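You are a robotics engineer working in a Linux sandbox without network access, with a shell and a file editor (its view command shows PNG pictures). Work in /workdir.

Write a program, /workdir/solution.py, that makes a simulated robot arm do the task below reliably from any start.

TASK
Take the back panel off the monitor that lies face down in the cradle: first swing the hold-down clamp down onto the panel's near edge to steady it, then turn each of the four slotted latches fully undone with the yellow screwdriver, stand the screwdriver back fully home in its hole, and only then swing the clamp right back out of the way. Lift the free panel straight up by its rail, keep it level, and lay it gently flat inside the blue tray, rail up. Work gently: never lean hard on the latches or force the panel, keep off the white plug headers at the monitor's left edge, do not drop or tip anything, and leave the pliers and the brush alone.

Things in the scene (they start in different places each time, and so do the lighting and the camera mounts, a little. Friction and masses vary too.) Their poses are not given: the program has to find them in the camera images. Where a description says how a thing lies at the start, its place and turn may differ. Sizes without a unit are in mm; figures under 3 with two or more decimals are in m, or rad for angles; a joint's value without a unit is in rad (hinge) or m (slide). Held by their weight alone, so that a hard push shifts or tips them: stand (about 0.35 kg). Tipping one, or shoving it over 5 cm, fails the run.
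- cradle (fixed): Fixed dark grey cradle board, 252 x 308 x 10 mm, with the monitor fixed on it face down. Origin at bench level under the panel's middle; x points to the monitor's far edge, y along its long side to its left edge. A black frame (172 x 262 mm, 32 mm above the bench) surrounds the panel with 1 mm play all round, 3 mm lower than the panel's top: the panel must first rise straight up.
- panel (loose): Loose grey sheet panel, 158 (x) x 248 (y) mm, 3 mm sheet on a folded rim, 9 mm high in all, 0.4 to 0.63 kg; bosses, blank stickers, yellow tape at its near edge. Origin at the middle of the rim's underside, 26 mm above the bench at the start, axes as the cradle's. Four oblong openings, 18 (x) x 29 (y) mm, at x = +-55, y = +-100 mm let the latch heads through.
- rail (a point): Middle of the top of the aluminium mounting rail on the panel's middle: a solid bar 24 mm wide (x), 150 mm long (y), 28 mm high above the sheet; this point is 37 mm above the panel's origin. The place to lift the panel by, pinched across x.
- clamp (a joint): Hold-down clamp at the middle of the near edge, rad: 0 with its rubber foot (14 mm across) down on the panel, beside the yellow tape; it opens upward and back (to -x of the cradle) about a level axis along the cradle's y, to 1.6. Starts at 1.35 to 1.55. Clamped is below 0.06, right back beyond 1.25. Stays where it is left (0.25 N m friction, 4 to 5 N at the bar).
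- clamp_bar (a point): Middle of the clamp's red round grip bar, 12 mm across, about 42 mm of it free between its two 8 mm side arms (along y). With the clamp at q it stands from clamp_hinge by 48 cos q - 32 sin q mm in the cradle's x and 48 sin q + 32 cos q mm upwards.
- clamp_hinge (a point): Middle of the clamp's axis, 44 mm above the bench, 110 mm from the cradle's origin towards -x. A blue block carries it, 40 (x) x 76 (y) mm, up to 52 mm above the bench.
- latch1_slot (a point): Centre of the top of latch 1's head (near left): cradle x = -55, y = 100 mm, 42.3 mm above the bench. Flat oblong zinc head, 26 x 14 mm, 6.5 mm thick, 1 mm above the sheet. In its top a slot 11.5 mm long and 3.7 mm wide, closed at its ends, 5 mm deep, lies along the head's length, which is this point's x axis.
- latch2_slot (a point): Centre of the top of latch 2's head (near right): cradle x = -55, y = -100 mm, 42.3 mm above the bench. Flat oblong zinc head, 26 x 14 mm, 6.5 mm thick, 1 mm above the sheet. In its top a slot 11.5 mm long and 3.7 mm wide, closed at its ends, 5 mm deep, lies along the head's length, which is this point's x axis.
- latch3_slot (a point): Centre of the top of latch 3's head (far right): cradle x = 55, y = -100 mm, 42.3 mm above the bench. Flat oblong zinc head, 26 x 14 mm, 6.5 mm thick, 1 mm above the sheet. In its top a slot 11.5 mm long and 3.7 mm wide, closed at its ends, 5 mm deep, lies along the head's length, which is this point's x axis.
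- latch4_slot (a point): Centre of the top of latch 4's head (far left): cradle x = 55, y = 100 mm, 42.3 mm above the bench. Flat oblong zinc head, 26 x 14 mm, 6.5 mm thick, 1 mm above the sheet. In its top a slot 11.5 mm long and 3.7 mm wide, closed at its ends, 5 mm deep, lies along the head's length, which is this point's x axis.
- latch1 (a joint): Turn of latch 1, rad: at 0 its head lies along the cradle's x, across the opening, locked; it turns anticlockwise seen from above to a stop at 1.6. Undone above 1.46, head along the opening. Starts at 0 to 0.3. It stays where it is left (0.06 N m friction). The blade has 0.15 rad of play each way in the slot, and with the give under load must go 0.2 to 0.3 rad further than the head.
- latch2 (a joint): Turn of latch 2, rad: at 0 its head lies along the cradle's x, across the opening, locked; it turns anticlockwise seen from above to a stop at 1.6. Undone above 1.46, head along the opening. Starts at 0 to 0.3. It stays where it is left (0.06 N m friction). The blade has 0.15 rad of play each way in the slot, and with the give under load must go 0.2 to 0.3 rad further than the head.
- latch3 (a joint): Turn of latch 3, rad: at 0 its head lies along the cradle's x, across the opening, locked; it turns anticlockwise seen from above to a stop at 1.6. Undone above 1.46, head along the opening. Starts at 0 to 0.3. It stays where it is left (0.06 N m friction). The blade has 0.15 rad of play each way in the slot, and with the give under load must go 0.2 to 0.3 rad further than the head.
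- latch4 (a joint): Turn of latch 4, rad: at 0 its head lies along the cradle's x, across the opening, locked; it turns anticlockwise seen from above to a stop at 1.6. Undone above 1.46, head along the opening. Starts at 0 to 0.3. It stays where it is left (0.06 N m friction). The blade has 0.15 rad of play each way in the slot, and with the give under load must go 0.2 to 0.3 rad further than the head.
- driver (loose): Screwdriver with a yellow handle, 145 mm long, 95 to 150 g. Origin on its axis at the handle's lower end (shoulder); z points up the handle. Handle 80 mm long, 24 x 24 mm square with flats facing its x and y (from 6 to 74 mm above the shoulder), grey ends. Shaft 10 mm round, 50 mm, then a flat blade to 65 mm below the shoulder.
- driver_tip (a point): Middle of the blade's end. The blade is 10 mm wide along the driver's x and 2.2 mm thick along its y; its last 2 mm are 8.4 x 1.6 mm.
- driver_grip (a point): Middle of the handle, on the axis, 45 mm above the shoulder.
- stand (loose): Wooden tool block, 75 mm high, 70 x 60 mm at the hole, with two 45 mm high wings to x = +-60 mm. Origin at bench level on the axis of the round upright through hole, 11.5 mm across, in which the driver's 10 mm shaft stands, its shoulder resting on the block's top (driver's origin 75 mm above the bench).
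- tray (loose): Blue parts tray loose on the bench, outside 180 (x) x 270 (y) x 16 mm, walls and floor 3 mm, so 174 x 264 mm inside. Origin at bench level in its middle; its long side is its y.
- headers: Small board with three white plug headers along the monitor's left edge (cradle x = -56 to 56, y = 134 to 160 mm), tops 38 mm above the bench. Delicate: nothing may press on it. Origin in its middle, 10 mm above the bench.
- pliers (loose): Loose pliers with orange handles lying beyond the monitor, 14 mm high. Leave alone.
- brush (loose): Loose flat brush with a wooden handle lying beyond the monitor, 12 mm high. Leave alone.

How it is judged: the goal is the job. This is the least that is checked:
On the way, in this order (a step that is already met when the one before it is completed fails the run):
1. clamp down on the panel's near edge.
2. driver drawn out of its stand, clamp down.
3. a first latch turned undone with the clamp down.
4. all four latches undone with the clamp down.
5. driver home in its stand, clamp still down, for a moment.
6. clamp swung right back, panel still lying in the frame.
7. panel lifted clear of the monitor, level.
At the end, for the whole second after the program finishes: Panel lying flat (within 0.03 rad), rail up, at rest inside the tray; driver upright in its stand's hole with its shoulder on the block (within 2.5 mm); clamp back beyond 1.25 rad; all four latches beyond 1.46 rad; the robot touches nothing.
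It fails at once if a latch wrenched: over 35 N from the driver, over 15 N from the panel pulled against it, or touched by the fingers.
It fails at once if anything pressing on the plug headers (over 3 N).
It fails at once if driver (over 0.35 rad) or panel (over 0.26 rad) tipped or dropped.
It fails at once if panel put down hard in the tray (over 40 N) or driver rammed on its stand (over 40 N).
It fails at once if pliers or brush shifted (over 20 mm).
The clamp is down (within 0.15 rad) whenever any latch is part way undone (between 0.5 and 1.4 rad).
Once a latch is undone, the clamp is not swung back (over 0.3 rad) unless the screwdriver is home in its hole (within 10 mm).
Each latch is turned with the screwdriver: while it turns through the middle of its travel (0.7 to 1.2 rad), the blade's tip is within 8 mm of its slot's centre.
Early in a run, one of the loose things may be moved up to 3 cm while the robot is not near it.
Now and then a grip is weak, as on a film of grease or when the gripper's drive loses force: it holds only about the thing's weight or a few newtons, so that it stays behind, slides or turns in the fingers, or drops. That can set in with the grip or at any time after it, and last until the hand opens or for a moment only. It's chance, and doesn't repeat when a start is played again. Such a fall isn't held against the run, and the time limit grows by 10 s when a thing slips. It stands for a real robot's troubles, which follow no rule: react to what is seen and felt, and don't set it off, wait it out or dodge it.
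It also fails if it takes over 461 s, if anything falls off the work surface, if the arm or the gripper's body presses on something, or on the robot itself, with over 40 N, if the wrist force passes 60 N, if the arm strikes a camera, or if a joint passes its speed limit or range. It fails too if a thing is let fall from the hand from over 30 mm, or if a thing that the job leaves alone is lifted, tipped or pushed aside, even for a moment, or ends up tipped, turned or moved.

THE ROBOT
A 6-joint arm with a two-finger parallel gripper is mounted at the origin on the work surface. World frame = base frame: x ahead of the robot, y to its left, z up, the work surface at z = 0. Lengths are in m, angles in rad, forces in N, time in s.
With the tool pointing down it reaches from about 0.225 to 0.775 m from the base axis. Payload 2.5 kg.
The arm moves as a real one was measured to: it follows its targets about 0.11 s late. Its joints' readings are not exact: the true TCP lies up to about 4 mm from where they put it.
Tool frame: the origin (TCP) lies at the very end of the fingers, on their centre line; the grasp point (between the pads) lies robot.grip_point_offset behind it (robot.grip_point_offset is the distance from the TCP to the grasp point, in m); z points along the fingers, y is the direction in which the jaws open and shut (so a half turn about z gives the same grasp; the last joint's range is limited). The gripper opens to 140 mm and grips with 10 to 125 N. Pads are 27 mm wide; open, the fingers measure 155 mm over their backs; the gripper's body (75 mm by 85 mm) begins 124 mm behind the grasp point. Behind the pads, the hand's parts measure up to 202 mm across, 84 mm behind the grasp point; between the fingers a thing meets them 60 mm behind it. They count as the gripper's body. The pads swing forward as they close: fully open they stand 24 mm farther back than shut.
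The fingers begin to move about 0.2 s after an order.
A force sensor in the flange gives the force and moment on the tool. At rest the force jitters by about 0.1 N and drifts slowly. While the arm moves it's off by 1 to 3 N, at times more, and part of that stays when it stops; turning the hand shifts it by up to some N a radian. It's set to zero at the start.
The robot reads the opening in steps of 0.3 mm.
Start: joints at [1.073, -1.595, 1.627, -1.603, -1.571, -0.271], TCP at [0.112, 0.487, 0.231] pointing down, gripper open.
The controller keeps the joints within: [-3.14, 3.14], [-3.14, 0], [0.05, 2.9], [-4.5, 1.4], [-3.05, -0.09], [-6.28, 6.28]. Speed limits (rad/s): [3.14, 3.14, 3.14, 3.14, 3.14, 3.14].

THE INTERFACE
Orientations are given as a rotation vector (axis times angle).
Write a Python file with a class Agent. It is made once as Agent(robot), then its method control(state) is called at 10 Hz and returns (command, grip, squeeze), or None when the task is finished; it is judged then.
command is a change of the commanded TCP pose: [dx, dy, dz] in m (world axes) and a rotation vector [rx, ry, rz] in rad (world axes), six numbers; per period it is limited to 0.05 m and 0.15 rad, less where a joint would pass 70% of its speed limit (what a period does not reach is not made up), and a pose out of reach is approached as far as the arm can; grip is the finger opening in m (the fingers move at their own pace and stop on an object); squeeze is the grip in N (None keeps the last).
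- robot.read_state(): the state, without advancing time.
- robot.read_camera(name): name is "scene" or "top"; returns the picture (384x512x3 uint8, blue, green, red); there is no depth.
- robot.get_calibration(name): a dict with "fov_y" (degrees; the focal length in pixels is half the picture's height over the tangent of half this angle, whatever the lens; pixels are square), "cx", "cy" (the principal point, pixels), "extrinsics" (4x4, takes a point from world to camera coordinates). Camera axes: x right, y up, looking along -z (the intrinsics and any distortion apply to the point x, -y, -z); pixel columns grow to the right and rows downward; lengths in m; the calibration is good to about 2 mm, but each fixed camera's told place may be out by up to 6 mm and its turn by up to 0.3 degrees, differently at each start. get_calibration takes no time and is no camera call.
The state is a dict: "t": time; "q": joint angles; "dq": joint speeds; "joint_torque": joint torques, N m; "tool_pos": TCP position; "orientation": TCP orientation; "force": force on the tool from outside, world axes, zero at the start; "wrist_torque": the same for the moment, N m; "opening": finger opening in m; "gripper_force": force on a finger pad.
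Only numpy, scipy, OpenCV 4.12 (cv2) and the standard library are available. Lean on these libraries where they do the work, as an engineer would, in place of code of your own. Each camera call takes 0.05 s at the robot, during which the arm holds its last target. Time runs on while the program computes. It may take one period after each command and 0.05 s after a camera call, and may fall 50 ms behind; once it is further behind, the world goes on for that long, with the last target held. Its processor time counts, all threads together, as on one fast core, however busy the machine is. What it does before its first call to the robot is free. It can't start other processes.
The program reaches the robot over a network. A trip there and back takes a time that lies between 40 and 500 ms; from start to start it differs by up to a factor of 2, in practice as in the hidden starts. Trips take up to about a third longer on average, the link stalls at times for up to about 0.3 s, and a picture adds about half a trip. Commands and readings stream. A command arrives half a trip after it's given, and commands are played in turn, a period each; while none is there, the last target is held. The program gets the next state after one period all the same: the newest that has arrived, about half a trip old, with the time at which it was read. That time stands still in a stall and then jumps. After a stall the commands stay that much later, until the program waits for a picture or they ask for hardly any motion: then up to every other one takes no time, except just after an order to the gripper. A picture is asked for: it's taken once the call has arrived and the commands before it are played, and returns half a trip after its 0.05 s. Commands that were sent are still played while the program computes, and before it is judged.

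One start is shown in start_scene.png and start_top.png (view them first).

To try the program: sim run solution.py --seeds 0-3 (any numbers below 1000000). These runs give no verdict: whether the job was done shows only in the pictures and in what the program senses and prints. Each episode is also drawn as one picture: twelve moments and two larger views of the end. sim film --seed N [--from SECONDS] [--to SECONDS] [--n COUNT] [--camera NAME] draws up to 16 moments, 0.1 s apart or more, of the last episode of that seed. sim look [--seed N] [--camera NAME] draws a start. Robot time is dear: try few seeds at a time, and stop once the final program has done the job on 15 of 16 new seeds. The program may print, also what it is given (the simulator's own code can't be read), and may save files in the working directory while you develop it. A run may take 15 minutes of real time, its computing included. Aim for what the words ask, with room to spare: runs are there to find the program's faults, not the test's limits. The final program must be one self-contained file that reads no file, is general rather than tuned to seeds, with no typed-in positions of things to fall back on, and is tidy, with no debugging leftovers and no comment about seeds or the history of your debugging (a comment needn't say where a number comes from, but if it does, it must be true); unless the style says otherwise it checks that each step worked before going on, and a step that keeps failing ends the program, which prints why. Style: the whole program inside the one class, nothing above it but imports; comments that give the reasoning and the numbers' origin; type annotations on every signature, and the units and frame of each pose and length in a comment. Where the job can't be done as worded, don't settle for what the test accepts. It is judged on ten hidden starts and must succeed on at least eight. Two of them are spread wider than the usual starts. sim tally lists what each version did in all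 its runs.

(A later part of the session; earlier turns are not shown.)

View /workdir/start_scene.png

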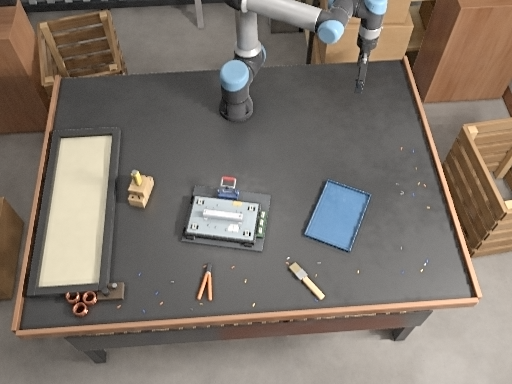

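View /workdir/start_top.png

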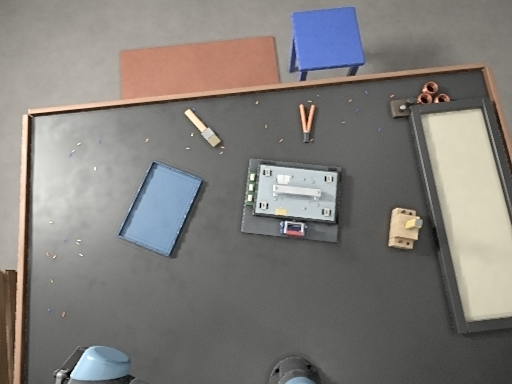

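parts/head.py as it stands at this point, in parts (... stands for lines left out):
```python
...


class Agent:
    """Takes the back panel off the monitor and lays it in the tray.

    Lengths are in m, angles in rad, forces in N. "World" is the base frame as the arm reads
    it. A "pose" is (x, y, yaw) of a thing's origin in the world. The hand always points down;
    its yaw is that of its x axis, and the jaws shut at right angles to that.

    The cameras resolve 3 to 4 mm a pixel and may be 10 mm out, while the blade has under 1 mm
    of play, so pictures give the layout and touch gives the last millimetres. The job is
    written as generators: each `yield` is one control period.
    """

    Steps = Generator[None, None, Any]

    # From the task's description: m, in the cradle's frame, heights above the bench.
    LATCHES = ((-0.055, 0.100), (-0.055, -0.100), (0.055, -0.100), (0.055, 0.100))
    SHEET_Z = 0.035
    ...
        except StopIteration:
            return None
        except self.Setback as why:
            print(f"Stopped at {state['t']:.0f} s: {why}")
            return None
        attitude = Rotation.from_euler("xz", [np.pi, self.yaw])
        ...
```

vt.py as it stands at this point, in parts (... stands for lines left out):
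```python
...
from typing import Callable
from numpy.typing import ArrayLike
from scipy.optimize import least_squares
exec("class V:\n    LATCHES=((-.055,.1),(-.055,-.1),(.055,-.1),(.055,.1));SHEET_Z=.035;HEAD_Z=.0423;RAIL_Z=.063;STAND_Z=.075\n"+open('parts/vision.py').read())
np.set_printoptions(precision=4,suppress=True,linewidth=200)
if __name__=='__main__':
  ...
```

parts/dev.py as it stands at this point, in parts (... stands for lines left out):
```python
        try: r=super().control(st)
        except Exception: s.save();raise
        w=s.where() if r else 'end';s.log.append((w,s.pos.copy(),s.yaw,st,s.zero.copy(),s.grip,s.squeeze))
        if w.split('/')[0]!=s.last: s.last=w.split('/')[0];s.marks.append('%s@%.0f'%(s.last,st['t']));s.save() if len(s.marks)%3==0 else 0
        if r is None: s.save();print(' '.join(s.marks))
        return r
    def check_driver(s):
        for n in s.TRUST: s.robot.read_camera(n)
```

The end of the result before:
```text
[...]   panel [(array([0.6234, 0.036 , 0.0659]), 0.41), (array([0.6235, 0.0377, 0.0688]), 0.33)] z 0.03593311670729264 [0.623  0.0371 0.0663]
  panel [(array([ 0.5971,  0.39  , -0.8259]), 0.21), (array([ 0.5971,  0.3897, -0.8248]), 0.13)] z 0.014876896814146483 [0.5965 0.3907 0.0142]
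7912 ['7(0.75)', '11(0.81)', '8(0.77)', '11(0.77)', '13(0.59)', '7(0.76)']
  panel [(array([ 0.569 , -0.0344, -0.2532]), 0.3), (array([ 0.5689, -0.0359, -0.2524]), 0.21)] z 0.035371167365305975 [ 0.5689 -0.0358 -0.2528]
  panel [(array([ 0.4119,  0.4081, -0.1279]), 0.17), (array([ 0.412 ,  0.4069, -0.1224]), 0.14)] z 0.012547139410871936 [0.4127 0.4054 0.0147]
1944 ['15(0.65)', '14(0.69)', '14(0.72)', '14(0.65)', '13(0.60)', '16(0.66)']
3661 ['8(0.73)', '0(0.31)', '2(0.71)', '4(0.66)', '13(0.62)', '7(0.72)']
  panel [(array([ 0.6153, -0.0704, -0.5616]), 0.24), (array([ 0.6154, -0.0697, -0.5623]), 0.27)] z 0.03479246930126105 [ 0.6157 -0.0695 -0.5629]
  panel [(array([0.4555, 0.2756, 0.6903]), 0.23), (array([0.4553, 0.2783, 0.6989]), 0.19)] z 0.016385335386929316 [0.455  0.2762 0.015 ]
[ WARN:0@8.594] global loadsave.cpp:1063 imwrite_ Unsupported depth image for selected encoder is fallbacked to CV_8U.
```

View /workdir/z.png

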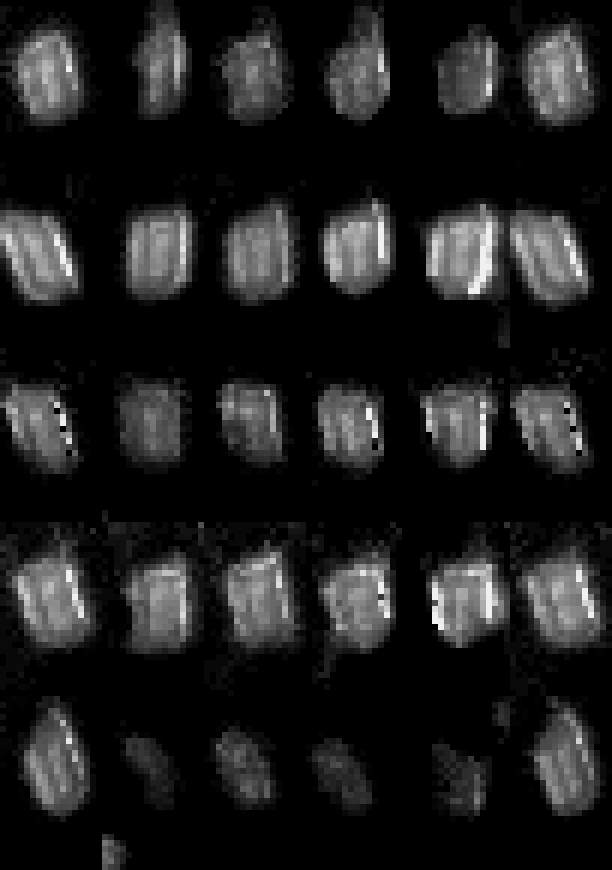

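```bash
cd /workdir; cat > vt4.py <<'E'
from vt import *
import sys
def f1(im):
    b,g,r=cv2.split(im);return np.clip(g-b-.8*np.abs(r-g),0,None)
def f2(im):
    b,g,r=cv2.split(im);return np.clip((g-b-.7*np.abs(r-g))/(g+30),0,.2)
def f3(im):
    b,g,r=cv2.split(im);return np.clip(g-b-.8*np.abs(r-g),0,25)
for F in (f1,f2,f3):
 for mode in (0,1):
  print(F.__name__,mode)
  for id in sys.argv[1:]:
   D=pickle.load(open(f'data/run{id}.pkl','rb'));v=V();v.calibration=D['cal'];out=[];row=[]
   for n,im,s,p,y,w in D['pics']:
    if 'look' in w or n!='scene': continue
    Y=F(im.astype(np.float32));xy=p[:2]+D['seen'][n][:2]-D['cradle'][:2];z=p[2]-D['rise']-.018
    c=v.project(n,np.r_[xy,z+.02]).round().astype(int);px=c+np.mgrid[-8:9,-14:15].reshape(2,-1).T;seen=Y[px[:,1],px[:,0]]
    sl=np.arange(-.02,.05,.001);sc=[]
    for a in sl:
      if mode==0: sc.append(np.corrcoef(v.render(n,[(0,v.box([*xy,y],(.024,.024),(z-a+.006,z-a+.074)))],px)[:,2:].sum(1),seen)[0,1])
      else:
        L=v.render(n,[(0,v.box([*xy,y],(.024,.024),(z-a-.009,z-a+.006))),(1,v.box([*xy,y],(.024,.024),(z-a+.006,z-a+.021)))],px)
        lo,hi=L[:,2:6].sum(1),L[:,7:].sum(1);sc.append(hi@seen/hi.sum()-lo@seen/lo.sum())
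    out.append('%.0f(%.2f)'%(sl[np.argmax(sc)]*1000,max(sc)))
   print(id,*out)
E
python3 vt4.py 0569 8072 7912 1944 3661
```

```text
f1 0
0569 -9(0.90) -9(0.73) -9(0.90) -9(0.89) -6(0.66) -7(0.89)
8072 -4(0.84) -8(0.91) -7(0.90) -10(0.90) -9(0.82) -4(0.84)
7912 -3(0.83) -7(0.91) -9(0.90) -5(0.90) -11(0.88) -4(0.83)
1944 -1(0.85) -4(0.85) -3(0.88) -5(0.85) -5(0.79) -1(0.85)
3661 -5(0.80) -16(0.36) -7(0.81) -4(0.79) -8(0.79) -5(0.79)
f1 1
0569 0(8.76) 0(5.10) 0(6.10) 0(6.87) -2(5.84) 1(8.75)
8072 2(11.23) 0(12.05) 2(12.05) 0(13.86) 2(14.81) 2(10.78)
7912 7(6.29) -2(7.66) 0(6.34) -2(6.52) -1(7.82) 2(6.26)
1944 4(11.35) 5(9.07) 4(10.18) 7(9.97) 5(9.68) 4(11.26)
3661 1(9.23) -9(2.09) -4(3.97) -2(3.19) -4(3.68) 1(8.96)
f2 0
0569 -12(0.82) -16(0.68) -16(0.86) -12(0.82) -10(0.62) -12(0.81)
8072 -2(0.75) -7(0.81) -5(0.79) -10(0.79) -5(0.71) -2(0.76)
7912 -7(0.78) -12(0.84) -11(0.85) -9(0.83) -13(0.73) -7(0.78)
1944 -6(0.70) -10(0.74) -11(0.74) -12(0.71) -9(0.69) -4(0.71)
3661 0(0.75) -18(0.54) -9(0.78) -5(0.76) -8(0.81) -1(0.74)
f2 1
0569 6(0.05) 0(0.03) 0(0.04) -1(0.05) -2(0.04) 7(0.05)
8072 10(0.06) 6(0.06) 7(0.06) 2(0.06) 8(0.08) 11(0.06)
7912 8(0.05) -2(0.05) 0(0.05) -2(0.05) -7(0.06) 8(0.05)
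1944 11(0.06) 9(0.06) 10(0.05) 7(0.06) 0(0.07) 11(0.06)
3661 7(0.06) -9(0.02) -7(0.04) -2(0.03) -5(0.04) 6(0.05)
f3 0
0569 -9(0.90) -9(0.73) -9(0.90) -9(0.89) -6(0.66) -7(0.89)
8072 -3(0.83) -8(0.90) -7(0.89) -10(0.88) -6(0.77) -3(0.83)
7912 -3(0.83) -7(0.91) -9(0.90) -5(0.90) -11(0.88) -4(0.83)
1944 -1(0.85) -4(0.85) -3(0.88) -5(0.85) -5(0.79) -1(0.85)
3661 -5(0.80) -16(0.37) -7(0.81) -4(0.79) -8(0.79) -5(0.79)
f3 1
0569 0(8.76) 0(5.10) 0(6.10) 0(6.87) -2(5.84) 1(8.75)
8072 3(10.89) 0(12.02) 2(12.03) 0(13.75) 5(13.96) 3(10.58)
7912 7(6.29) -2(7.66) 0(6.34) -2(6.52) -1(7.82) 2(6.26)
1944 4(11.33) 5(9.07) 4(10.18) 7(9.97) 5(9.68) 4(11.24)
3661 1(9.22) -9(2.09) -4(3.97) -2(3.19) -4(3.68) 1(8.96)
```

```bash
cd /workdir; cat > parts/head.py <<'E'
from typing import Any, Callable, Generator

import cv2
import numpy as np
from numpy.typing import ArrayLike
from scipy.optimize import least_squares
from scipy.spatial.transform import Rotation


class Agent:
    """Takes the back panel off the monitor and lays it in the tray.

    Lengths are in m, angles in rad, forces in N. "World" is the base frame as the arm reads
    it. A "pose" is (x, y, yaw) of a thing's origin in the world. The hand always points down;
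    its yaw is that of its x axis, and the jaws shut at right angles to that.

    The cameras resolve 3 to 4 mm a pixel and may be 10 mm out, while the blade has about 1 mm
    of play. So the rail is found by touch first, which shows each camera's error, and every
    approach ends by touch. Steps are generators: each `yield` is one 0.1 s control period.
    """

    Steps = Generator[None, None, Any]

    # From the task's description: m, in the cradle's frame, heights above the bench.
    # In this order the driver goes round the far side and never passes low over the clamp.
    LATCHES = {2: (-0.055, -0.100), 3: (0.055, -0.100), 4: (0.055, 0.100), 1: (-0.055, 0.100)}
    SHEET_Z = 0.035
    HEAD_Z = 0.0423
    RAIL_Z = 0.063
    STAND_Z = 0.075
    HINGE = (-0.110, 0.0, 0.044)
    BAR = (0.048, 0.0, 0.032)  # m from the hinge, with the clamp down

    HOLD = 0.018  # m from the driver's shoulder up to the TCP: the pads lie wholly on the flats
    TIP = HOLD + 0.065  # m from the TCP down to the blade's end
    FLANGE = 0.33  # m from the force sensor down to the TCP, measured as moment over force
    TRAVEL_Z = 0.20  # m above the bench: the empty hand clears the standing driver by 45 mm
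    UP = np.array([0.0, 0.0, 1.0])
    TRUST = {"top": 0.6, "scene": 0.4}  # the top camera is nearer, so it counts for more

    class Setback(Exception):
        """A step did not work but may be tried again; the text says why."""

    class Stuck(Exception):
        """The job cannot go on; the text says why."""

    def __init__(self, robot: Any) -> None:
        self.robot = robot
        self.calibration = {name: robot.get_calibration(name) for name in self.TRUST}
        self.state = robot.read_state()
        attitude = Rotation.from_rotvec(self.state["orientation"])
        x_axis = attitude.apply([1.0, 0.0, 0.0])
        self.pos = np.array(self.state["tool_pos"])  # wanted TCP position, m, world
        self.yaw = float(np.arctan2(x_axis[1], x_axis[0]))  # wanted yaw of the hand, rad, world
        self.sent = (self.pos.copy(), attitude)  # the target the controller has so far
        self.park = self.pos.copy()  # m, world: from here the arm hides nothing from the cameras
        self.grip, self.squeeze = 0.14, 20.0  # m, N
        self.zero = np.zeros(6)  # force (N) and moment (N m), world, read with nothing touched
        self.images: dict[str, np.ndarray] = {}  # the latest pictures of the whole bench
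        self.seen: dict[str, np.ndarray] = {}  # the cradle's pose according to each camera
        self.cradle = np.zeros(3)  # the cradle's pose, corrected by touch
        self.rise = 0.0  # m by which the arm reads heights too high
        self.sag = 0.0  # m by which the driver has slid down in the fingers
        self.tray = np.zeros(3)  # the tray's pose
        self.panel_moved = False  # whether the panel may have left its place in the frame
        self.panel_seated = False  # whether it was felt to land on the tray's floor
        self.plan = self.job()

    def control(self, state: dict) -> tuple[np.ndarray, float, float] | None:
        """Run the job for one period and send the change of the wanted pose (m, rad, world)."""
        self.state = state
        try:
            next(self.plan)
        except StopIteration:
            return None
        except (self.Setback, self.Stuck) as why:
            print(f"Stopped at {state['t']:.0f} s: {why}")
            return None
        attitude = Rotation.from_euler("xz", [np.pi, self.yaw])
        command = np.r_[self.pos - self.sent[0], (attitude * self.sent[1].inv()).as_rotvec()]
        self.sent = (self.pos.copy(), attitude)
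        return command, self.grip, self.squeeze

E
cat > parts/job.py <<'E'
    # ------------------------------------------------------------------ the job

    def job(self) -> Steps:
        """The whole task, in order."""
        yield from self.look()
        yield from self.achieve("closing the clamp", self.close_clamp, self.clamp_is_down)
        yield from self.achieve("undoing the latches", self.use_driver, self.latches_are_undone)
        yield from self.achieve("opening the clamp", self.open_clamp, self.clamp_is_back)
        self.tray = self.find_tray()  # found this late because it may be moved early in the run
        yield from self.achieve("moving the panel", self.move_panel, self.panel_is_in_tray)
        print(f"Done at {self.state['t']:.0f} s.")

    def achieve(self, name: str, step: Callable[[], Steps], worked: Callable[[], bool]) -> Steps:
        """Do `step`, then look whether it `worked`; try up to four times."""
        for _ in range(4):
            reason = "the pictures show it unfinished"
            try:
                yield from step()
            except self.Setback as why:
                reason = str(why)
            yield from self.look()
            if worked():
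                return
            print(f"Setback at {self.state['t']:.0f} s in {name}: {reason}")
        raise self.Stuck(f"{name} keeps failing: {reason}")

    # ------------------------------------------------------------------ cradle and clamp

    def feel_cradle(self) -> Steps:
        """Correct the cradle's pose by touching the rail's top, end and side, fingers shut."""
        x_axis, y_axis = self.turn(self.cradle[2]).T[:2]
        self.grip = 0.0
        # The pads' 27 mm width lies across the 24 mm rail, so the first touch can't miss it.
        yield from self.hop(self.on_cradle([0, -0.045, self.RAIL_Z + 0.007]), self.cradle[2])
        if not (yield from self.probe(-self.UP, 0.016, 2.5)):
            raise self.Setback("the rail is not where the cameras saw it")
        self.rise = self.pos[2] - self.RAIL_Z
        for axis, half, yaw in ((y_axis, 0.075, 0.0), (x_axis, 0.012, np.pi / 2)):
            # The shut fingers are 15 mm thick. By 5 N the panel has slid its 1 mm up to the
            # fixed frame and the fingers have given 0.5 mm (measured).
            contact = self.on_cradle([0, 0, self.RAIL_Z - 0.008]) - (half + 0.0075 - 0.0015) * axis
            start = contact - 0.014 * axis  # more than the cameras and the arm err together
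            yield from self.hop(start + 0.010 * self.UP, self.cradle[2] + yaw, start[2] + 0.016)
            if (yield from self.probe(-self.UP, 0.010, 4.0, lead=0.003)):
                raise self.Setback("there is no room beside the rail")
            if not (yield from self.probe(axis, 0.028, 5.0, lead=0.0018)):
                raise self.Setback("the rail's side was not felt")
            self.cradle[:2] += axis[:2] * ((self.pos - contact) @ axis)
            yield from self.move(self.pos - 0.004 * axis)
        yield from self.move(self.pos + 0.050 * self.UP)  # clear of the rail before opening

    def close_clamp(self) -> Steps:
        """Find the cradle and swing the clamp down."""
        self.find_cradle()
        yield from self.feel_cradle()
        yield from self.swing_clamp(-0.07)  # a little past the panel, so that it is felt

    def open_clamp(self) -> Steps:
        """Swing the clamp back to midway between "right back" (1.25) and its stop (1.6)."""
        yield from self.swing_clamp(1.43)

    def clamp_is_down(self) -> bool:
        """Whether the pictures show the clamp on the panel."""
        return self.clamp_angle() < 0.06

    def clamp_is_back(self) -> bool:
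        """Whether the pictures show the clamp right back, with 0.07 rad for their error."""
        return self.clamp_angle() > 1.32

    def bar(self, angle: float) -> np.ndarray:
        """The grip bar's middle (m, cradle frame) with the clamp at `angle` rad."""
        return self.HINGE + Rotation.from_euler("y", -angle).apply(self.BAR)

    def swing_clamp(self, goal: float) -> Steps:
        """Pinch the clamp's bar and lead it along its arc to `goal` rad, or onto the panel."""
        angle = self.clamp_angle()
        below = 0.012 * self.UP  # the fingertips reach 6 mm past the 12 mm bar
        self.grip = 0.028  # wider, and a finger would meet the clamp's crosspiece
        yield from self.hop(self.on_cradle(self.bar(angle)) + 0.008 * self.UP,
                            self.cradle[2] + np.pi / 2)
        if (yield from self.probe(-self.UP, 0.020, 4.0, lead=0.003)):
            raise self.Setback("a finger came down on the clamp")
        yield from self.shut(10.0)  # the least squeeze, as the bar has to turn between the pads
        if not 0.008 < self.state["opening"] < 0.018:
            yield from self.release(0.028)
            raise self.Setback("the clamp's bar is not between the fingers")
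        sign, hinge = np.sign(goal - angle), self.on_cradle(self.HINGE)
        rolled, give, drag = 0.0, 0.0, 0.0  # m upward, m outward, N along the arc
        while sign * (goal - angle) > 0:
            # Rad per period: slow at the top, where the pads' friction works against the swing,
            # and 1 mm/s at the bar where the foot is about to land.
            landing = sign < 0 and angle < 0.07
            step = np.interp(angle, [0.07, 0.25, 1.0, 1.3], [0.004, 0.03, 0.03, 0.015])
            angle += sign * (0.002 if landing else step)
            if angle > 0.9:
                rolled += 0.006 * step  # let the bar, 6 mm in radius, roll on the driving pad
            arm = self.on_cradle(self.bar(angle)) - hinge
            outward = arm / np.linalg.norm(arm)
            force = self.state["force"] - self.zero[:3]
            # Give way along the radius; at 0.02 mm per N and period this was seen to oscillate.
            give = np.clip(give + 7e-6 * (force @ outward), -0.003, 0.003)
            self.pos = hinge + arm + give * outward + rolled * self.UP - below
            resistance = -sign * force @ np.cross(outward, self.turn(self.cradle[2])[:, 1])
            if not landing:
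                drag += 0.3 * (resistance - drag)
            if resistance > 25.0 or (landing and resistance > drag + 4.0):
                self.pos = np.array(self.state["tool_pos"])
                break
            yield
        yield from self.pause(3)
        yield from self.release(0.028)

    # ------------------------------------------------------------------ driver and latches

    def use_driver(self) -> Steps:
        """Fetch the driver, undo the latches that still need it, and stand it back."""
        locked = self.locked_latches()
        home = yield from self.take_driver(self.find_stand())
        try:
            yield from self.undo_latches(locked)
        except self.Setback:
            # Whatever went wrong, the stand squares the driver up for a fresh grip.
            yield from self.return_driver(home)
            raise
        yield from self.return_driver(home)

    def latches_are_undone(self) -> bool:
        """Whether the pictures show all the latches undone and the driver in its stand."""
        self.find_stand()  # ends the job if the driver is not in it
        return not self.locked_latches()

    def take_driver(self, stand: np.ndarray) -> Steps:
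        """Grip the driver and draw it out. `stand` is as from find_stand. Gives the hand's
        (x, y, z, yaw) (m, rad, world) at which the driver is home."""
        home = np.array([stand[0], stand[1], self.STAND_Z + self.HOLD + self.rise])
        self.grip, self.sag = 0.055, 0.0  # the handle is 34 mm over its corners
        # The handle's top is 62 mm above the grip; feel the way past it.
        yield from self.hop(home + 0.068 * self.UP, stand[3] + np.pi / 2)
        if (yield from self.probe(-self.UP, 0.014, 3.0, lead=0.003)):
            raise self.Setback("a finger came down on the driver")
        yield from self.move(home, speed=0.08)
        # A pinch across each pair of flats in turn puts the driver on the hand's axis, so that
        # it doesn't wobble when turned. The second is kept, hard enough to resist side loads.
        for yaw, squeeze in ((stand[3] + np.pi / 2, 20.0), (stand[3], 100.0)):
            yield from self.release(0.055)
            yield from self.move(self.pos, yaw)
            yield from self.settle()
            yield from self.shut(20.0)
            self.squeeze = squeeze
            for _ in range(8):  # free the shaft of any side load from the hole
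                self.comply(self.FLANGE, 1e-4, 0.1)
                yield
        if not self.holding():
            yield from self.release(0.055)
            raise self.Setback("the handle's flats are not between the fingers")
        home = np.r_[self.pos, self.yaw]
        yield from self.move(self.pos + 0.075 * self.UP, speed=0.05)
        yield from self.move(self.pos + 0.040 * self.UP)
        return home

    def check_driver(self) -> Steps:
        """Show the held driver to the scene camera; gives how far (m) it has slid down."""
        towards = self.eye("scene") - self.pos
        yield from self.move(self.pos, np.arctan2(towards[1], towards[0]))
        yield from self.settle()
        if self.state["opening"] < 0.012:
            raise self.Setback("the driver has slipped out of the fingers")
        return self.seen_sag(self.robot.read_camera("scene").astype(np.float32))

    def undo_latches(self, locked: dict[int, float]) -> Steps:
        """Undo the `locked` latches: number and present angle (rad, cradle frame)."""
        bias = np.zeros(3)  # m, world: where slots are felt, less where they are expected
        blade = 0.0  # rad from the blade's width to the hand's x axis
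        for number, angle in locked.items():
            expected = self.on_cradle([*self.LATCHES[number], self.HEAD_Z + self.TIP])
            heading = self.cradle[2] + angle
            # 60 mm up, the blade clears the rail even after sliding 35 mm.
            yield from self.hop(expected + bias + 0.060 * self.UP, heading, expected[2] + 0.060)
            sag = yield from self.check_driver()
            if sag > 0.020 or not self.holding():
                raise self.Setback("the driver has slid in the fingers")
            # Feel the head's height, with the blade askew so that it bridges the slot. The
            # search starts 10 mm high, as the picture's sag can be 7 mm out.
            start = max(sag, self.sag) + 0.010
            yield from self.move(expected + bias + start * self.UP, heading + np.pi / 4, 0.15)
            if not (yield from self.probe(-self.UP, start - self.sag + 0.006, 2.2)):
                raise self.Setback(f"the blade did not meet the head of latch {number}")
            self.sag = self.pos[2] - expected[2]
            slot = self.pos.copy()
            # Straight in; failing that, after feeling the head's sides; then at other angles.
            for attempt, twist in enumerate((0.0, 0.0, 0.1, -0.1)):
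                if attempt == 1:
                    slot, width = yield from self.feel_head(slot, heading + np.pi / 2, 0.007,
                                                            heading + blade)
                    if width > 0.020:  # 14 mm of head and 10 mm of blade, not 2.2: it is crosswise
                        blade = -np.pi / 2 - blade
                    slot, _ = yield from self.feel_head(slot, heading, 0.013, heading + blade)
                if (yield from self.enter_slot(slot, heading + blade + twist)):
                    break
            else:
                raise self.Setback(f"the blade would not enter latch {number}")
            yield from self.turn_latch(self.cradle[2] + blade)
            bias[:2] = slot[:2] - expected[:2]

    def feel_head(self, slot: np.ndarray, bearing: float, half: float, yaw: float) -> Steps:
        """Touch a latch head, `half` m from middle to side, from both sides along `bearing`
        (rad, world) with the hand at `yaw`. `slot` is the TCP position (m, world) with the
        blade on the head's middle; gives it corrected, and the distance (m) between touches."""
        axis = self.turn(bearing)[:, 0]
        edges = []
        for sign in (1, -1):
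            start = slot + sign * (half + 0.008) * axis  # half the blade and 3 mm to spare
            yield from self.hop(start + 0.001 * self.UP, yaw, slot[2] + 0.004)
            if (yield from self.probe(-self.UP, 0.005, 2.2, lead=0.002)):
                raise self.Setback("the blade came down on something beside the latch")
            if not (yield from self.probe(-sign * axis, 0.010, 0.7, lead=0.0012, reach=self.TIP)):
                raise self.Setback("the latch's side was not felt")
            edges.append((self.pos - slot) @ axis)
            yield from self.move(self.pos + sign * 0.002 * axis)
        return slot + np.mean(edges) * axis, edges[0] - edges[1]

    def enter_slot(self, slot: np.ndarray, yaw: float) -> Steps:
        """Lower the blade at `slot` (as in feel_head) and `yaw`; tells whether it went in."""
        yield from self.hop(slot + 0.0015 * self.UP, yaw, slot[2] + 0.002)
        yield from self.probe(-self.UP, 0.008, 2.2, lead=0.0012, reach=self.TIP, yielding=True)
        if slot[2] - self.pos[2] < 0.0037:  # the slot is 5 mm deep; the blade's step stops at 2
            return False
        yield from self.move(self.pos + 0.0007 * self.UP)  # off the bottom: no lean on the latch
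        return True

    def turn_latch(self, locked_yaw: float) -> Steps:
        """Turn the engaged latch to its stop and take the blade out. `locked_yaw` (rad, world)
        is the hand's yaw at which the blade lies along the cradle's x."""
        yield from self.settle()
        # The stop was felt with the blade at 1.96 rad. Turning takes 0.06 N m, so 0.2 N m or
        # 15 N sideways means that the stop has come early or the blade has jammed.
        while self.yaw - locked_yaw < 2.0:
            self.yaw += 0.05 if self.yaw - locked_yaw < 1.7 else 0.02
            self.comply(self.FLANGE + self.TIP, 2.5e-5, 0.5)
            if (self.zero[5] - self.state["wrist_torque"][2] > 0.2
                    or np.linalg.norm(self.load(self.FLANGE + self.TIP)[:2]) > 15.0):
                break
            yield
        yield from self.move(self.pos, self.yaw - 0.25)  # back into the play, to unload the blade
        yield from self.move(self.pos + 0.008 * self.UP, speed=0.02)

    def return_driver(self, home: np.ndarray) -> Steps:
        """Stand the driver back in its hole; `home` is as from take_driver."""
        above = home[:3] + 0.115 * self.UP  # the tip clears the block by 50 mm
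        yield from self.hop(above, home[3], above[2])
        sag = yield from self.check_driver()
        if abs(sag - self.sag) < 0.005:
            sag = self.sag  # the picture agrees with the last touch, which is more exact
        seat = home[2] + sag  # TCP height (m) at which the shoulder should meet the block
        # A driver that has turned in the fingers is off along the hand's x axis, so that is
        # where to search, in steps smaller than the shaft's 1.5 mm of play.
        along, across = self.turn(home[3]).T[:2]
        for count, shift in enumerate(sorted(np.arange(-7, 8) * 0.0012, key=abs)):
            start = self.pos[2] + 0.003 if count else seat + 0.073  # the tip is 65 mm down
            yield from self.hop(np.r_[home[:2], start] + shift * along, home[3], start)
            blocked = yield from self.lower_driver(seat + 0.040)
            if blocked and self.pos[2] < seat + 0.057:
                # The blade is in and the wider shaft has caught on the rim: try all round.
                centre = self.pos + 0.002 * self.UP
                for side in (across, -across, along, -along):
                    yield from self.hop(centre + 0.001 * side, home[3], centre[2])
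                    blocked = yield from self.lower_driver(seat + 0.040)
                    if not blocked:
                        break
                else:
                    yield from self.move(centre + 0.017 * self.UP, speed=0.03)
            if not blocked:
                break
        else:
            raise self.Stuck("the driver's hole can't be found")
        # If the driver has slid up, the fingers have to stop 3 mm short of the block.
        lowest = self.STAND_Z + self.rise + 0.003
        if not (yield from self.lower_driver(max(seat + 0.005, lowest), lead=0.003)):
            yield from self.lower_driver(max(seat - 0.008, lowest), lead=0.0012)
        if self.pos[2] > seat + 0.015 and self.holding():
            raise self.Stuck("the driver jams in its hole")
        yield from self.release(0.055)

    def lower_driver(self, height: float, lead: float = 0.002) -> Steps:
        """Feel down to a TCP `height` (m); tells whether the driver was stopped on the way."""
        return (yield from self.probe(-self.UP, self.pos[2] - height, 2.5, lead, self.TIP, True))

    # ------------------------------------------------------------------ panel

    def move_panel(self) -> Steps:
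        """Take the panel from wherever it lies to the tray."""
        self.panel_seated = False
        yield from self.lift_panel()
        yield from self.lay_panel()

    def lift_panel(self) -> Steps:
        """Grip the rail's middle 5 mm above the sheet and lift the panel straight up."""
        pose, sheet = self.find_panel() if self.panel_moved else (self.cradle, self.SHEET_Z)
        grasp = np.array([pose[0], pose[1], sheet + self.rise + 0.005])
        self.grip = 0.050
        yield from self.hop(grasp + 0.030 * self.UP, pose[2] + np.pi / 2)
        # A height taken from the pictures is only good to 5 mm, so then the sheet is felt for.
        if (yield from self.probe(-self.UP, 0.045 if self.panel_moved else 0.030, 3.0, lead=0.0025)):
            yield from self.move(self.pos + 0.007 * self.UP)  # the pads advance 2 mm as they shut
        yield from self.settle()
        empty = self.zero[2]
        self.panel_moved = True
        yield from self.shut(60.0)
        # The panel weighs up to 6.2 N, so 9 N means that it is caught. A latch would catch it
        # after 1 mm, hence the slow start; after 18 mm the sheet is well above the heads.
        caught = not self.holding()
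        for distance, lead in ((0.003, 0.0013), (0.015, 0.002)):
            caught = caught or (yield from self.probe(self.UP, distance, 9.0, lead, yielding=True,
                                                      tare=False))
        if not caught:
            yield from self.settle()
        if caught or not self.holding() or empty - self.zero[2] < 2.5:  # it weighs 3.9 N or more
            yield from self.probe(-self.UP, self.pos[2] - grasp[2], 3.0)
            yield from self.release(0.050)
            raise self.Setback("the panel is caught" if caught else "the panel stayed behind")
        # At this height the panel's underside is 15 mm above the raised clamp.
        yield from self.move(np.r_[self.pos[:2], 0.131 + self.rise], speed=0.1)

    def lay_panel(self) -> Steps:
        """Carry the panel over the tray and feel it down onto the floor."""
        yaw = self.yaw + (self.tray[2] - self.yaw) % np.pi - np.pi / 2  # the shorter way round
        # The tray's floor is 3 mm thick, the panel 9 mm high, and the TCP 5 mm above that.
        floor = np.array([self.tray[0], self.tray[1], 0.017 + self.rise])
        # Start above the 13 mm walls even if the panel has slid its 23 mm down in the fingers.
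        yield from self.hop(floor + 0.038 * self.UP, yaw, self.pos[2])
        yield from self.settle()
        if not self.holding():
            yield from self.release(0.050)
            raise self.Setback("the panel has slipped out of the fingers")
        landed = (yield from self.probe(-self.UP, 0.034, 3.0, lead=0.002, tare=False))
        landed = landed or (yield from self.probe(-self.UP, 0.010, 3.0, lead=0.001))
        gap = self.pos[2] - floor[2]
        self.panel_seated = landed and gap < 0.004
        yield from self.release(0.050)
        if not self.panel_seated:
            raise self.Setback(f"the panel landed with the hand {gap * 1000:.0f} mm too high")

    def panel_is_in_tray(self) -> bool:
        """Whether the panel was felt to land and the pictures show it within the walls."""
        if not self.panel_seated:
            return False
        corners = self.box(self.find_panel()[0], (0.158, 0.248), (0.0, 0.0))
        offsets = (corners - self.place(self.tray, [0, 0, 0])) @ self.turn(self.tray[2])
        return bool(np.all(np.abs(offsets[:, :2]) < [0.087, 0.132]))  # half the inside's size

E
cat > parts/motion.py <<'E'
    # ------------------------------------------------------------------ moving and feeling

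    def on_cradle(self, point: ArrayLike) -> np.ndarray:
        """World position (m) of a `point` (m) of the cradle's frame."""
        return self.place(self.cradle, point) + self.rise * self.UP

    def pause(self, periods: int) -> Steps:
        """Hold still for so many fresh readings; a stalled link repeats the old one."""
        while periods:
            before = self.state["t"]
            yield
            periods -= int(self.state["t"] > before)

    def move(self, goal: np.ndarray, yaw: float | None = None, speed: float = 0.3) -> Steps:
        """Go to `goal` (m, world) and `yaw` (rad, world) at up to `speed` (m/s). The path is
        straight in radius, bearing and height, so that long moves keep away from the base."""
        start, end = (np.array([np.hypot(p[0], p[1]), np.arctan2(p[1], p[0]), p[2], angle])
                      for p, angle in ((self.pos, self.yaw), (goal, self.yaw if yaw is None else yaw)))
        change = end - start
        length = np.linalg.norm(change[:3] * [1, (start[0] + end[0]) / 2, 1])
        # The eased profile peaks at 1.5 times its mean speed and at 6 L / T^2 of acceleration;
        # 1.3 rad/s is inside the 0.15 rad a period allows, and 0.8 m/s^2 is gentle on a load.
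        seconds = max(1.5 * length / speed, 1.5 * abs(change[3]) / 1.3, np.sqrt(6 * length / 0.8))
        for u in np.linspace(0, 1, int(np.ceil(seconds * 10 - 0.01)) + 1)[1:]:
            radius, bearing, height, self.yaw = start + u * u * (3 - 2 * u) * change
            self.pos = np.array([radius * np.cos(bearing), radius * np.sin(bearing), height])
            yield

    def hop(self, goal: np.ndarray, yaw: float, height: float = TRAVEL_Z) -> Steps:
        """Go up to `height` (m), across, and down to `goal` (m, world) at `yaw` (rad, world)."""
        height = max(height, self.pos[2], goal[2])
        yield from self.move(np.r_[self.pos[:2], height])
        yield from self.move(np.r_[goal[:2], height], yaw)
        yield from self.move(goal, speed=0.15)

    def settle(self) -> Steps:
        """Wait for the arm to catch up, then take the force sensor's zero afresh."""
        for waited in range(30):
            attitude = Rotation.from_rotvec(self.state["orientation"])
            there = (np.linalg.norm(self.state["tool_pos"] - self.pos) < 0.001  # a load sags 0.6 mm
                     and (attitude * self.sent[1].inv()).magnitude() < 0.01)
            if there and np.abs(self.state["dq"]).max() < 0.01:
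                break
            if waited == 15 and not there:
                # The controller has dropped part of a move that was too fast for a joint.
                self.sent = (np.array(self.state["tool_pos"]), attitude)
            yield from self.pause(1)
        else:
            raise self.Setback("the arm does not reach its target")
        readings = []
        for _ in range(3):
            yield from self.pause(1)
            readings.append(np.r_[self.state["force"], self.state["wrist_torque"]])
        self.zero = np.mean(readings, axis=0)

    def load(self, lever: float) -> np.ndarray:
        """Force (N, world) on a point `lever` m below the sensor, since the last zero.
        The sideways part comes from the moment, which measured ten times less noisy."""
        moment = self.state["wrist_torque"] - self.zero[3:]
        return np.array([-moment[1] / lever, moment[0] / lever,
                         self.state["force"][2] - self.zero[2]])

    def comply(self, lever: float, gain: float, slack: float) -> None:
        """Give way sideways by `gain` m for each N over `slack` felt at `lever` m."""
        force = self.load(lever)[:2]
        step = gain * (force - np.clip(force, -slack, slack))
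        self.pos = self.pos + np.r_[np.clip(step, -3e-4, 3e-4), 0.0]

    def probe(self, direction: np.ndarray, distance: float, limit: float, lead: float = 0.0015,
              reach: float = 0.0, yielding: bool = False, tare: bool = True) -> Steps:
        """Advance along the unit vector `direction` (world) until the resistance passes `limit`
        N or `distance` m is covered; tells whether there was contact, and stays at it.

        Contact is reported about 0.5 s late and the arm is as stiff as 10 N/mm (both measured),
        so the target never gets more than `lead` m ahead of the reported position: that bounds
        the force however the link stalls. `reach` (m) is how far below the TCP contact is
        expected. If `yielding`, the hand gives way to side forces. `tare` zeroes the sensor."""
        if tare:
            yield from self.settle()
        start = self.pos @ direction
        # A hanging load keeps the arm a little below its target; going down, allow for that.
        droop = min(0.0, start - self.state["tool_pos"] @ direction) if direction[2] < 0 else 0.0
        for _ in range(400):  # 40 s, twice the longest probe
            done = self.state["tool_pos"] @ direction + droop - start
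            sent = self.pos @ direction - start
            if -self.load(self.FLANGE + reach) @ direction > limit:
                self.pos = self.pos + (done - sent) * direction
                return True
            if sent > distance - 1e-6 and done > distance - 0.6 * lead:
                return False
            self.pos = self.pos + direction * np.clip(min(done + lead, distance) - sent, 0, lead / 4)
            if yielding:
                self.comply(self.FLANGE + reach, 2.5e-5, 0.3)
            yield
        raise self.Stuck("the arm does not follow its target")

    def shut(self, squeeze: float) -> Steps:
        """Close the fingers with `squeeze` N and wait until they have stopped."""
        self.squeeze = squeeze
        while self.grip > 0.0:  # 4 mm a period, so that the fingers don't strike the thing
            self.grip = max(0.0, self.grip - 0.004)
            yield
        yield from self.pause(7)

    def holding(self) -> bool:
        """Whether the handle or the rail, both 24 mm, is in the fingers (pads give 3 mm)."""
        return 0.019 < self.state["opening"] < 0.027

    def release(self, opening: float) -> Steps:
        """Open the fingers to `opening` m and wait for them."""
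        self.grip = opening
        for _ in range(30):
            if self.state["opening"] > opening - 0.003:
                return
            yield from self.pause(1)
        raise self.Stuck("the fingers would not open")

E
cat > parts/find.py <<'E'
    # ------------------------------------------------------------------ finding things

    def look(self) -> Steps:
        """Take the arm out of the way and photograph the bench with both cameras."""
        yield from self.hop(self.park, self.yaw)
        yield from self.settle()
        self.images = {name: self.robot.read_camera(name).astype(np.float32)
                       for name in self.TRUST}

    def locate(self, thing: str, images: dict, model: Callable, start: ArrayLike) -> dict:
        """Each camera's pose of a thing's `model`, from the top camera's rough `start`."""
        fits = {}
        scale = [0.003, 0.003, 0.04, 0.2][:len(start)]  # m, m, rad, rad: about a pixel each
        for name in self.TRUST:
            # The first, wider window lets the fit travel the 20 mm the cameras may differ by.
            for margin in (5, 2):
                start, unexplained = self.fit(name, images[name], model, start, scale, margin)
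            if unexplained > 0.6:  # good fits were seen to leave 0.1 to 0.4
                raise self.Setback(f"the {name} camera does not show the {thing}")
            fits[name] = start
        return fits

    def error(self, camera: str) -> np.ndarray:
        """What (m, m, 0 rad) a camera adds to true poses, as found on the cradle."""
        return np.r_[self.seen[camera][:2] - self.cradle[:2], 0.0]

    def merge(self, fits: dict) -> np.ndarray:
        """One world pose from both cameras' poses of a thing."""
        return sum(trust * (fits[name][:3] - self.error(name))
                   for name, trust in self.TRUST.items())

    def find_cradle(self) -> None:
        """Place the cradle by its panel, a light grey rectangle in a dark frame."""
        rough = self.search(self.images["top"].min(axis=2), (0.158, 0.248), self.SHEET_Z)
        self.seen = self.locate("monitor", self.images, self.monitor_model, rough)
        self.cradle = sum(trust * self.seen[name] for name, trust in self.TRUST.items())

    def find_panel(self) -> tuple[np.ndarray, float]:
        """The loose panel's pose and its sheet's height (m), wherever it lies."""
        grey = {name: image.min(axis=2, keepdims=True) for name, image in self.images.items()}
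        assumed = 0.020  # m, between lying on the bench and lying in the frame

        def model(pose: np.ndarray) -> list:
            return self.panel_model(pose, assumed)

        rough = self.search(grey["top"][..., 0], (0.158, 0.248), assumed)
        fits = self.locate("panel", grey, model, rough)
        # Slide both cameras' answers up their lines of sight to the height at which they agree.
        slopes = {name: np.r_[self.eye(name)[:2] - pose[:2], 0.0] / (self.eye(name)[2] - assumed)
                  for name, pose in fits.items()}
        apart = (fits["scene"] - self.error("scene")) - (fits["top"] - self.error("top"))
        closing = slopes["top"] - slopes["scene"]
        higher = apart @ closing / (closing @ closing)
        pose = self.merge({name: fits[name] + higher * slopes[name] for name in fits})
        return pose, assumed + higher

    def find_tray(self) -> np.ndarray:
        """The tray's pose, from how much bluer than red the pictures are."""
        blue = {name: image[..., :1] - image[..., 2:] for name, image in self.images.items()}
        rough = self.search(np.clip(blue["top"][..., 0], 0, 40), (0.180, 0.270), 0.008)
        return self.merge(self.locate("tray", blue, self.tray_model, rough))

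    def find_stand(self) -> np.ndarray:
        """The stand's pose followed by the standing driver's yaw (rad, world)."""
        warm = np.clip(self.images["top"][..., 2] - self.images["top"][..., 0], 0, 40)
        rough = self.search(warm, (0.130, 0.075), 0.045)
        fits = self.locate("stand", self.images, self.stand_model, [*rough, rough[2]])
        # The handle is square, but the pictures show a dark stripe on the flats that face the
        # way the blade is wide; that settles its yaw to within a half turn.
        yaws = np.arange(-1.5, 1.6, 0.1)
        misfit = np.zeros(len(yaws))
        for name, pose in fits.items():
            middle = self.place(pose, [0, 0, self.STAND_Z + 0.040])
            pixels = self.window(name, middle, 12)
            colours = self.images[name][pixels[:, 1], pixels[:, 0]]
            if np.median(self.yellowness(colours[self.nearby(pixels, 1)])) < 3:
                raise self.Stuck("the driver is not standing in its hole")
            for k, yaw in enumerate(yaws):
                facing = np.sign((self.eye(name) - middle) @ self.turn(yaw)[:, 0])
                stripe = self.box(np.r_[pose[:2], yaw], (0.0004, 0.009), (0.090, 0.140),
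                                  (0.012 * facing, 0.0))
                boxes = self.stand_model(np.r_[pose[:3], yaw]) + [(3, stripe)]
                layers = self.render(name, boxes, pixels)
                misfit[k] += np.sum((layers @ np.linalg.lstsq(layers, colours)[0] - colours) ** 2)
        return np.r_[self.merge(fits), yaws[np.argmin(misfit)]]

    def seen_sag(self, image: np.ndarray) -> float:
        """How far (m) the held driver has slid down, by where its yellow ends in the scene
        camera's `image`. Good to about 3 mm, at worst 7 (measured against touch)."""
        pose = np.r_[self.pos[:2], self.yaw] + self.error("scene")
        edge = self.pos[2] - self.rise - self.HOLD + 0.006  # m: where the flats end if not slid
        pixels = self.window("scene", np.r_[pose[:2], edge], 14)
        yellow = self.yellowness(image[pixels[:, 1], pixels[:, 0]])
        sags, contrast = np.arange(-0.020, 0.050, 0.001), []
        for height in edge - sags:
            layers = self.render("scene", [
                (0, self.box(pose, (0.024, 0.024), (height - 0.015, height))),
                (1, self.box(pose, (0.024, 0.024), (height, height + 0.015)))], pixels)
            under, over = layers[:, 2:6].sum(axis=1), layers[:, 7:].sum(axis=1)  # side faces
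            contrast.append(np.average(yellow, weights=over) - np.average(yellow, weights=under))
        return float(sags[np.argmax(contrast)])

    def clamp_angle(self) -> float:
        """The clamp's angle (rad): where along its arc the bar shows reddest."""
        angles = np.arange(-0.1, 1.7, 0.02)
        across = np.linspace(-0.015, 0.015, 7)[:, None] * [0, 1, 0]
        points = np.array([self.bar(angle) + across for angle in angles])
        score = np.zeros(len(angles))
        for name, image in self.images.items():
            red = cv2.GaussianBlur(image[..., 2] - image[..., :2].max(axis=2), (0, 0), 1.0)
            uv = self.project(name, self.place(self.seen[name], points)).astype(np.float32)
            score += cv2.remap(red, uv[..., 0], uv[..., 1], cv2.INTER_CUBIC).mean(axis=1)
        if score.max() < 30:  # the bar was seen to score 100 to 130
            raise self.Setback("the cameras do not show the clamp's bar")
        return float(angles[np.argmax(score)])

    def locked_latches(self) -> dict[int, float]:
        """Number and angle (rad, cradle frame) of each latch that is not yet undone."""
        locked = {}
        for number, at in self.LATCHES.items():
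            angle = np.mean([self.latch_angle(name, at) for name in self.images])
            if angle < 0.42:
                # Untouched latches stand at 0 to 0.3 and the pictures err by 0.05, so the
                # best guess is drawn towards the middle of that range.
                locked[number] = float(np.clip(0.15 + 0.75 * (angle - 0.15), 0.03, 0.27))
            elif angle < 1.46:
                locked[number] = float(angle)
        return locked

    def latch_angle(self, camera: str, at: tuple) -> float:
        """Angle (rad) of the latch at `at` (m), both in the cradle's frame, by one camera."""
        pose = self.seen[camera]
        light = 255 * (self.images[camera] / 255) ** 2.2  # without gamma, part-covered pixels mix

        def model(p: np.ndarray) -> list:
            """Opening, head and slot; `p` is the angle (rad) and a shift (m, cradle frame)."""
            centre = at + p[1:]
            return [(0, self.box(pose, (0.018, 0.029), (0.0345, self.SHEET_Z), centre)),
                    (1, self.box(pose, (0.026, 0.014), (0.0358, self.HEAD_Z), centre, p[0])),
                    (2, self.box(pose, (0.0115, 0.0037), (0.042, self.HEAD_Z), centre, p[0]))]

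        fits = [self.fit(camera, light, model, [angle, 0, 0], [0.25, 0.003, 0.003], 1)
                for angle in (0.15, 0.85, 1.57)]
        return float(fits[np.argmin([unexplained for _, unexplained in fits])][0][0])

E
python3 - <<'E'
v=open('parts/vision.py').read()
a=v.index('    def panel_model');b=v.index('    def stand_model')
v=v[:a]+'''    def panel_model(self, pose: np.ndarray, height: float) -> list:
        """Sheet, openings and rail of a panel at `pose` with its sheet `height` m up."""
        sheet = (height - 0.0005, height)
        return ([(0, self.box(pose, (0.158, 0.248), sheet))]
                + [(1, self.box(pose, (0.018, 0.029), sheet, at)) for at in self.LATCHES.values()]
                + [(2, self.box(pose, (0.024, 0.150), (height, height + 0.028)))])

    def monitor_model(self, pose: np.ndarray) -> list:
        """Frame, panel and locked latch heads of a cradle at `pose`."""
        return ([(3, self.box(pose, (0.172, 0.262), (0.010, 0.032)))]
                + self.panel_model(pose, self.SHEET_Z)
                + [(4, self.box(pose, (0.026, 0.014), (0.0358, self.HEAD_Z), at, 0.15))
                   for at in self.LATCHES.values()])

'''+v[b:]
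v=v.replace('''    def box(self''','''    def window(self, camera: str, point: np.ndarray, half: int) -> np.ndarray:
        """The pixels (column, row) up to `half` px from where a world `point` (m) shows."""
        centre = np.round(self.project(camera, point)).astype(int)
        pixels = centre + np.mgrid[-half:half + 1, -half:half + 1].reshape(2, -1).T
        return np.clip(pixels, 0, [511, 383])

    @staticmethod
    def yellowness(colours: np.ndarray) -> np.ndarray:
        """Grey levels of yellow in (blue, green, red) rows; wood, being redder, has little."""
        blue, green, red = colours.T
        return np.clip(green - blue - 0.8 * np.abs(red - green), 0, None)

    def box(self''',1)
v=v.replace("# ------------------------------------------------------------------ vision","# ------------------------------------------------------------------ fitting box models")
v=v.replace('"""The tray\'s outline."""','"""The outline of a tray at `pose`."""')
open('parts/vision.py','w').write(v)
f=open('parts/find.py').read()
f=f.replace('''            pixels = self.window(name, middle, 12)
            colours = self.images[name][pixels[:, 1], pixels[:, 0]]
            if np.median(self.yellowness(colours[self.nearby(pixels, 1)])) < 3:
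                raise self.Stuck("the driver is not standing in its hole")
''','''            pixels = self.window(name, middle, 12)
            colours = self.images[name][pixels[:, 1], pixels[:, 0]]
            near = self.window(name, middle, 2)
            yellow += self.yellowness(self.images[name][near[:, 1], near[:, 0]]).mean()
''').replace("misfit = np.zeros(len(yaws))","misfit, yellow = np.zeros(len(yaws)), 0.0").replace('''        return np.r_[self.merge(fits), yaws''','''        print('yellow',yellow)
        return np.r_[self.merge(fits), yaws''')
open('parts/find.py','w').write(f)
d=open('parts/dev.py').read()
d=d[:d.index('    def check_driver')]
d=d.replace("if w.split('/')[0]!=s.last: s.last=w.split('/')[0];s.marks.append('%s@%.0f'%(s.last,st['t']));s.save() if len(s.marks)%3==0 else 0","k=[x for x in w.split('/') if x not in('achieve','use_driver','move_panel','close_clamp','open_clamp')][0]\n        if k!=s.last: s.last=k;s.marks.append('%s@%.0f'%(k,st['t']))\n        if 455<st['t']<455.15: s.save()")
d+='''    def seen_sag(s,im):
        r=super().seen_sag(im);print('[sag seen %.0f'%(r*1000),end='] ');return r
    def enter_slot(s,slot,yaw):
        r=yield from super().enter_slot(slot,yaw);print('[felt sag %.1f depth %.1f %s]'%(s.sag*1000,(slot[2]-s.pos[2]+.0007*r)*1000,r));return r
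    def feel_head(s,*a):
        r=yield from super().feel_head(*a);print('head',(r[0]-a[0])*1000,r[1]);return r
    def locked_latches(s):
        print('latches',np.array([np.mean([s.latch_angle(n,at) for n in s.images]) for at in s.LATCHES.values()]).round(2),end=' ');return super().locked_latches()
    def clamp_angle(s):
        r=super().clamp_angle();print('clamp %.2f'%r,end=' ');return r
    def return_driver(s,home):
        yield from super().return_driver(home);print('home',(s.pos-home[:3])*1000)
    def lay_panel(s):
        yield from super().lay_panel();print('laid',(s.pos[2]-s.rise-.017)*1000)
    def find_panel(s):
        r=super().find_panel();print('panel',r,'off tray',(r[0]-s.tray)*1000);return r
'''
open('parts/dev.py','w').write(d)
E
sh build.sh; cat > off.py <<'E'
import pickle,numpy as np,glob,cv2,time
from solution import Agent
from lib import load
def mk(cal,st):
    class R:
        def get_calibration(_,n): return cal[n]
        def read_state(_): return st
    return Agent(R())
np.set_printoptions(precision=3,suppress=True)
for k in range(14):
    d,im,st=load(k);a=mk(d,st);a.images={n:im[n][0].astype(np.float32) for n in a.TRUST};t=time.process_time()
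    a.find_cradle();print(k,a.cradle,a.clamp_angle(),a.find_stand(),a.find_tray(),np.array(list(a.locked_latches().values())),a.find_panel()[1],time.process_time()-t)
for f in glob.glob('data/run*.pkl'):
    D=pickle.load(open(f,'rb'));a=mk(D['cal'],st);a.seen=D['seen'];a.cradle=D['cradle']
    I=[p for p in D['pics'] if 'look' in p[5]]
    if len(I)>5: a.images={p[0]:p[1].astype(np.float32) for p in I[4:6]};print(f,a.locked_latches(),[[round(a.latch_angle(n,at),2) for at in a.LATCHES.values()] for n in a.images])
    im=[p for p in D['pics'] if 'look' not in p[5] and p[0]=='scene'][0]
    w=a.window('scene',np.r_[im[3][:2],.075]+a.error('scene')+[0.01,0,0],2);print('bare wood',a.yellowness(im[1].astype(np.float32)[w[:,1],w[:,0]]).mean())
E
OMP_NUM_THREADS=1 python3 off.py
```

```text
yellow 65.864
0 [ 0.625 -0.054  0.162] 1.5800000000000003 [ 0.604 -0.272  0.213  0.5  ] [0.476 0.303 0.449] [0.199 0.22  0.154 0.199] 0.0351427388449132 4.186066208
yellow 69.096
1 [0.623 0.045 0.067] 1.3800000000000001 [ 0.565 -0.347  0.173 -0.2  ] [ 0.574  0.408 -0.826] [0.257 0.197 0.03  0.061] 0.03589264455338233 3.621493213000001
yellow 63.752
2 [ 0.574 -0.031 -0.253] 1.5200000000000002 [ 0.473 -0.297  0.04  -0.2  ] [ 0.403  0.4   -0.123] [0.058 0.081 0.27  0.057] 0.035230560012381736 4.092106746999999
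yellow 67.328
3 [ 0.584 -0.112 -0.615] 1.5400000000000003 [ 0.43  -0.327  0.1    0.7  ] [ 0.5    0.431 -0.418] [0.032 0.213 0.03  0.216] 0.03526723814032729 3.6419259439999987
yellow 65.888
4 [ 0.581 -0.113  0.077] 1.5400000000000003 [ 0.497 -0.33  -0.076  0.2  ] [ 0.53   0.379 -0.611] [0.235 0.165 0.092 0.061] 0.03488729979274602 3.918307572999998
yellow 64.112
5 [ 0.61  -0.07  -0.563] 1.5600000000000003 [ 0.465 -0.348  0.273  1.   ] [0.432 0.285 0.697] [0.129 0.187 0.173 0.102] 0.034568293009530564 3.8211077809999985
yellow 70.184006
6 [ 0.549 -0.063  0.446] 1.5000000000000002 [ 0.578 -0.326  0.167  0.6  ] [0.439 0.355 1.189] [0.123 0.093 0.156 0.097] 0.03660210433633168 3.8887718080000013
yellow 70.759995
7 [0.567 0.046 0.32 ] 1.4400000000000002 [ 0.541 -0.414 -0.183  0.2  ] [ 0.553  0.371 -1.602] [0.158 0.191 0.157 0.225] 0.03525995057163249 3.399657689999998
yellow 51.255997
8 [ 0.593 -0.158  0.157] 1.5600000000000003 [ 0.57  -0.408 -0.308  0.1  ] [ 0.619  0.206 -0.943] [0.135 0.207 0.128 0.084] 0.034994826691174964 3.3920226339999964
yellow 62.656
9 [ 0.639 -0.008  0.015] 1.4400000000000002 [ 0.566 -0.327 -0.014  0.7  ] [0.454 0.394 0.353] [0.149 0.176 0.201 0.27 ] 0.03637135823628672 3.7914374719999984
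yellow 64.16
10 [ 0.591 -0.073 -0.447] 1.5000000000000002 [ 0.432 -0.415  0.218  0.8  ] [ 0.62   0.366 -1.38 ] [0.194 0.093 0.104 0.096] 0.035179489490909294 3.8390941509999976
yellow 60.671997
11 [ 0.577 -0.116 -0.456] 1.5400000000000003 [ 0.376 -0.268 -0.094 -0.6  ] [ 0.408  0.261 -0.875] [0.093 0.176 0.059 0.198] 0.03619735842394003 3.268955654999999
yellow 80.784
12 [ 0.625 -0.018 -0.105] 1.5200000000000002 [ 0.367 -0.337 -0.353 -0.5  ] [ 0.567  0.387 -0.383] [0.086 0.178 0.268 0.148] 0.03642090052581079 3.371824830999998
yellow 66.631996
13 [ 0.634 -0.118 -0.208] 1.4600000000000002 [ 0.482 -0.373 -0.152  0.1  ] [0.484 0.242 0.616] [0.085 0.105 0.175 0.27 ] 0.03522796517687739 3.754923218000002
data/run7912.pkl {} [[1.58, 1.65, 1.64, 1.61], [1.63, 1.63, 1.59, 1.56]]
bare wood 10.455999
data/run8072.pkl {} [[1.52, 1.51, 1.56, 1.58], [1.61, 1.64, 1.56, 1.56]]
bare wood 13.047999
data/run0569.pkl {} [[1.57, 1.59, 1.6, 1.57], [1.63, 1.59, 1.6, 1.59]]
bare wood 3.3839996
data/run3661.pkl {} [[1.63, 1.6, 1.63, 1.62], [1.57, 1.62, 1.64, 1.61]]
bare wood 8.312
bare wood 13.311999
```

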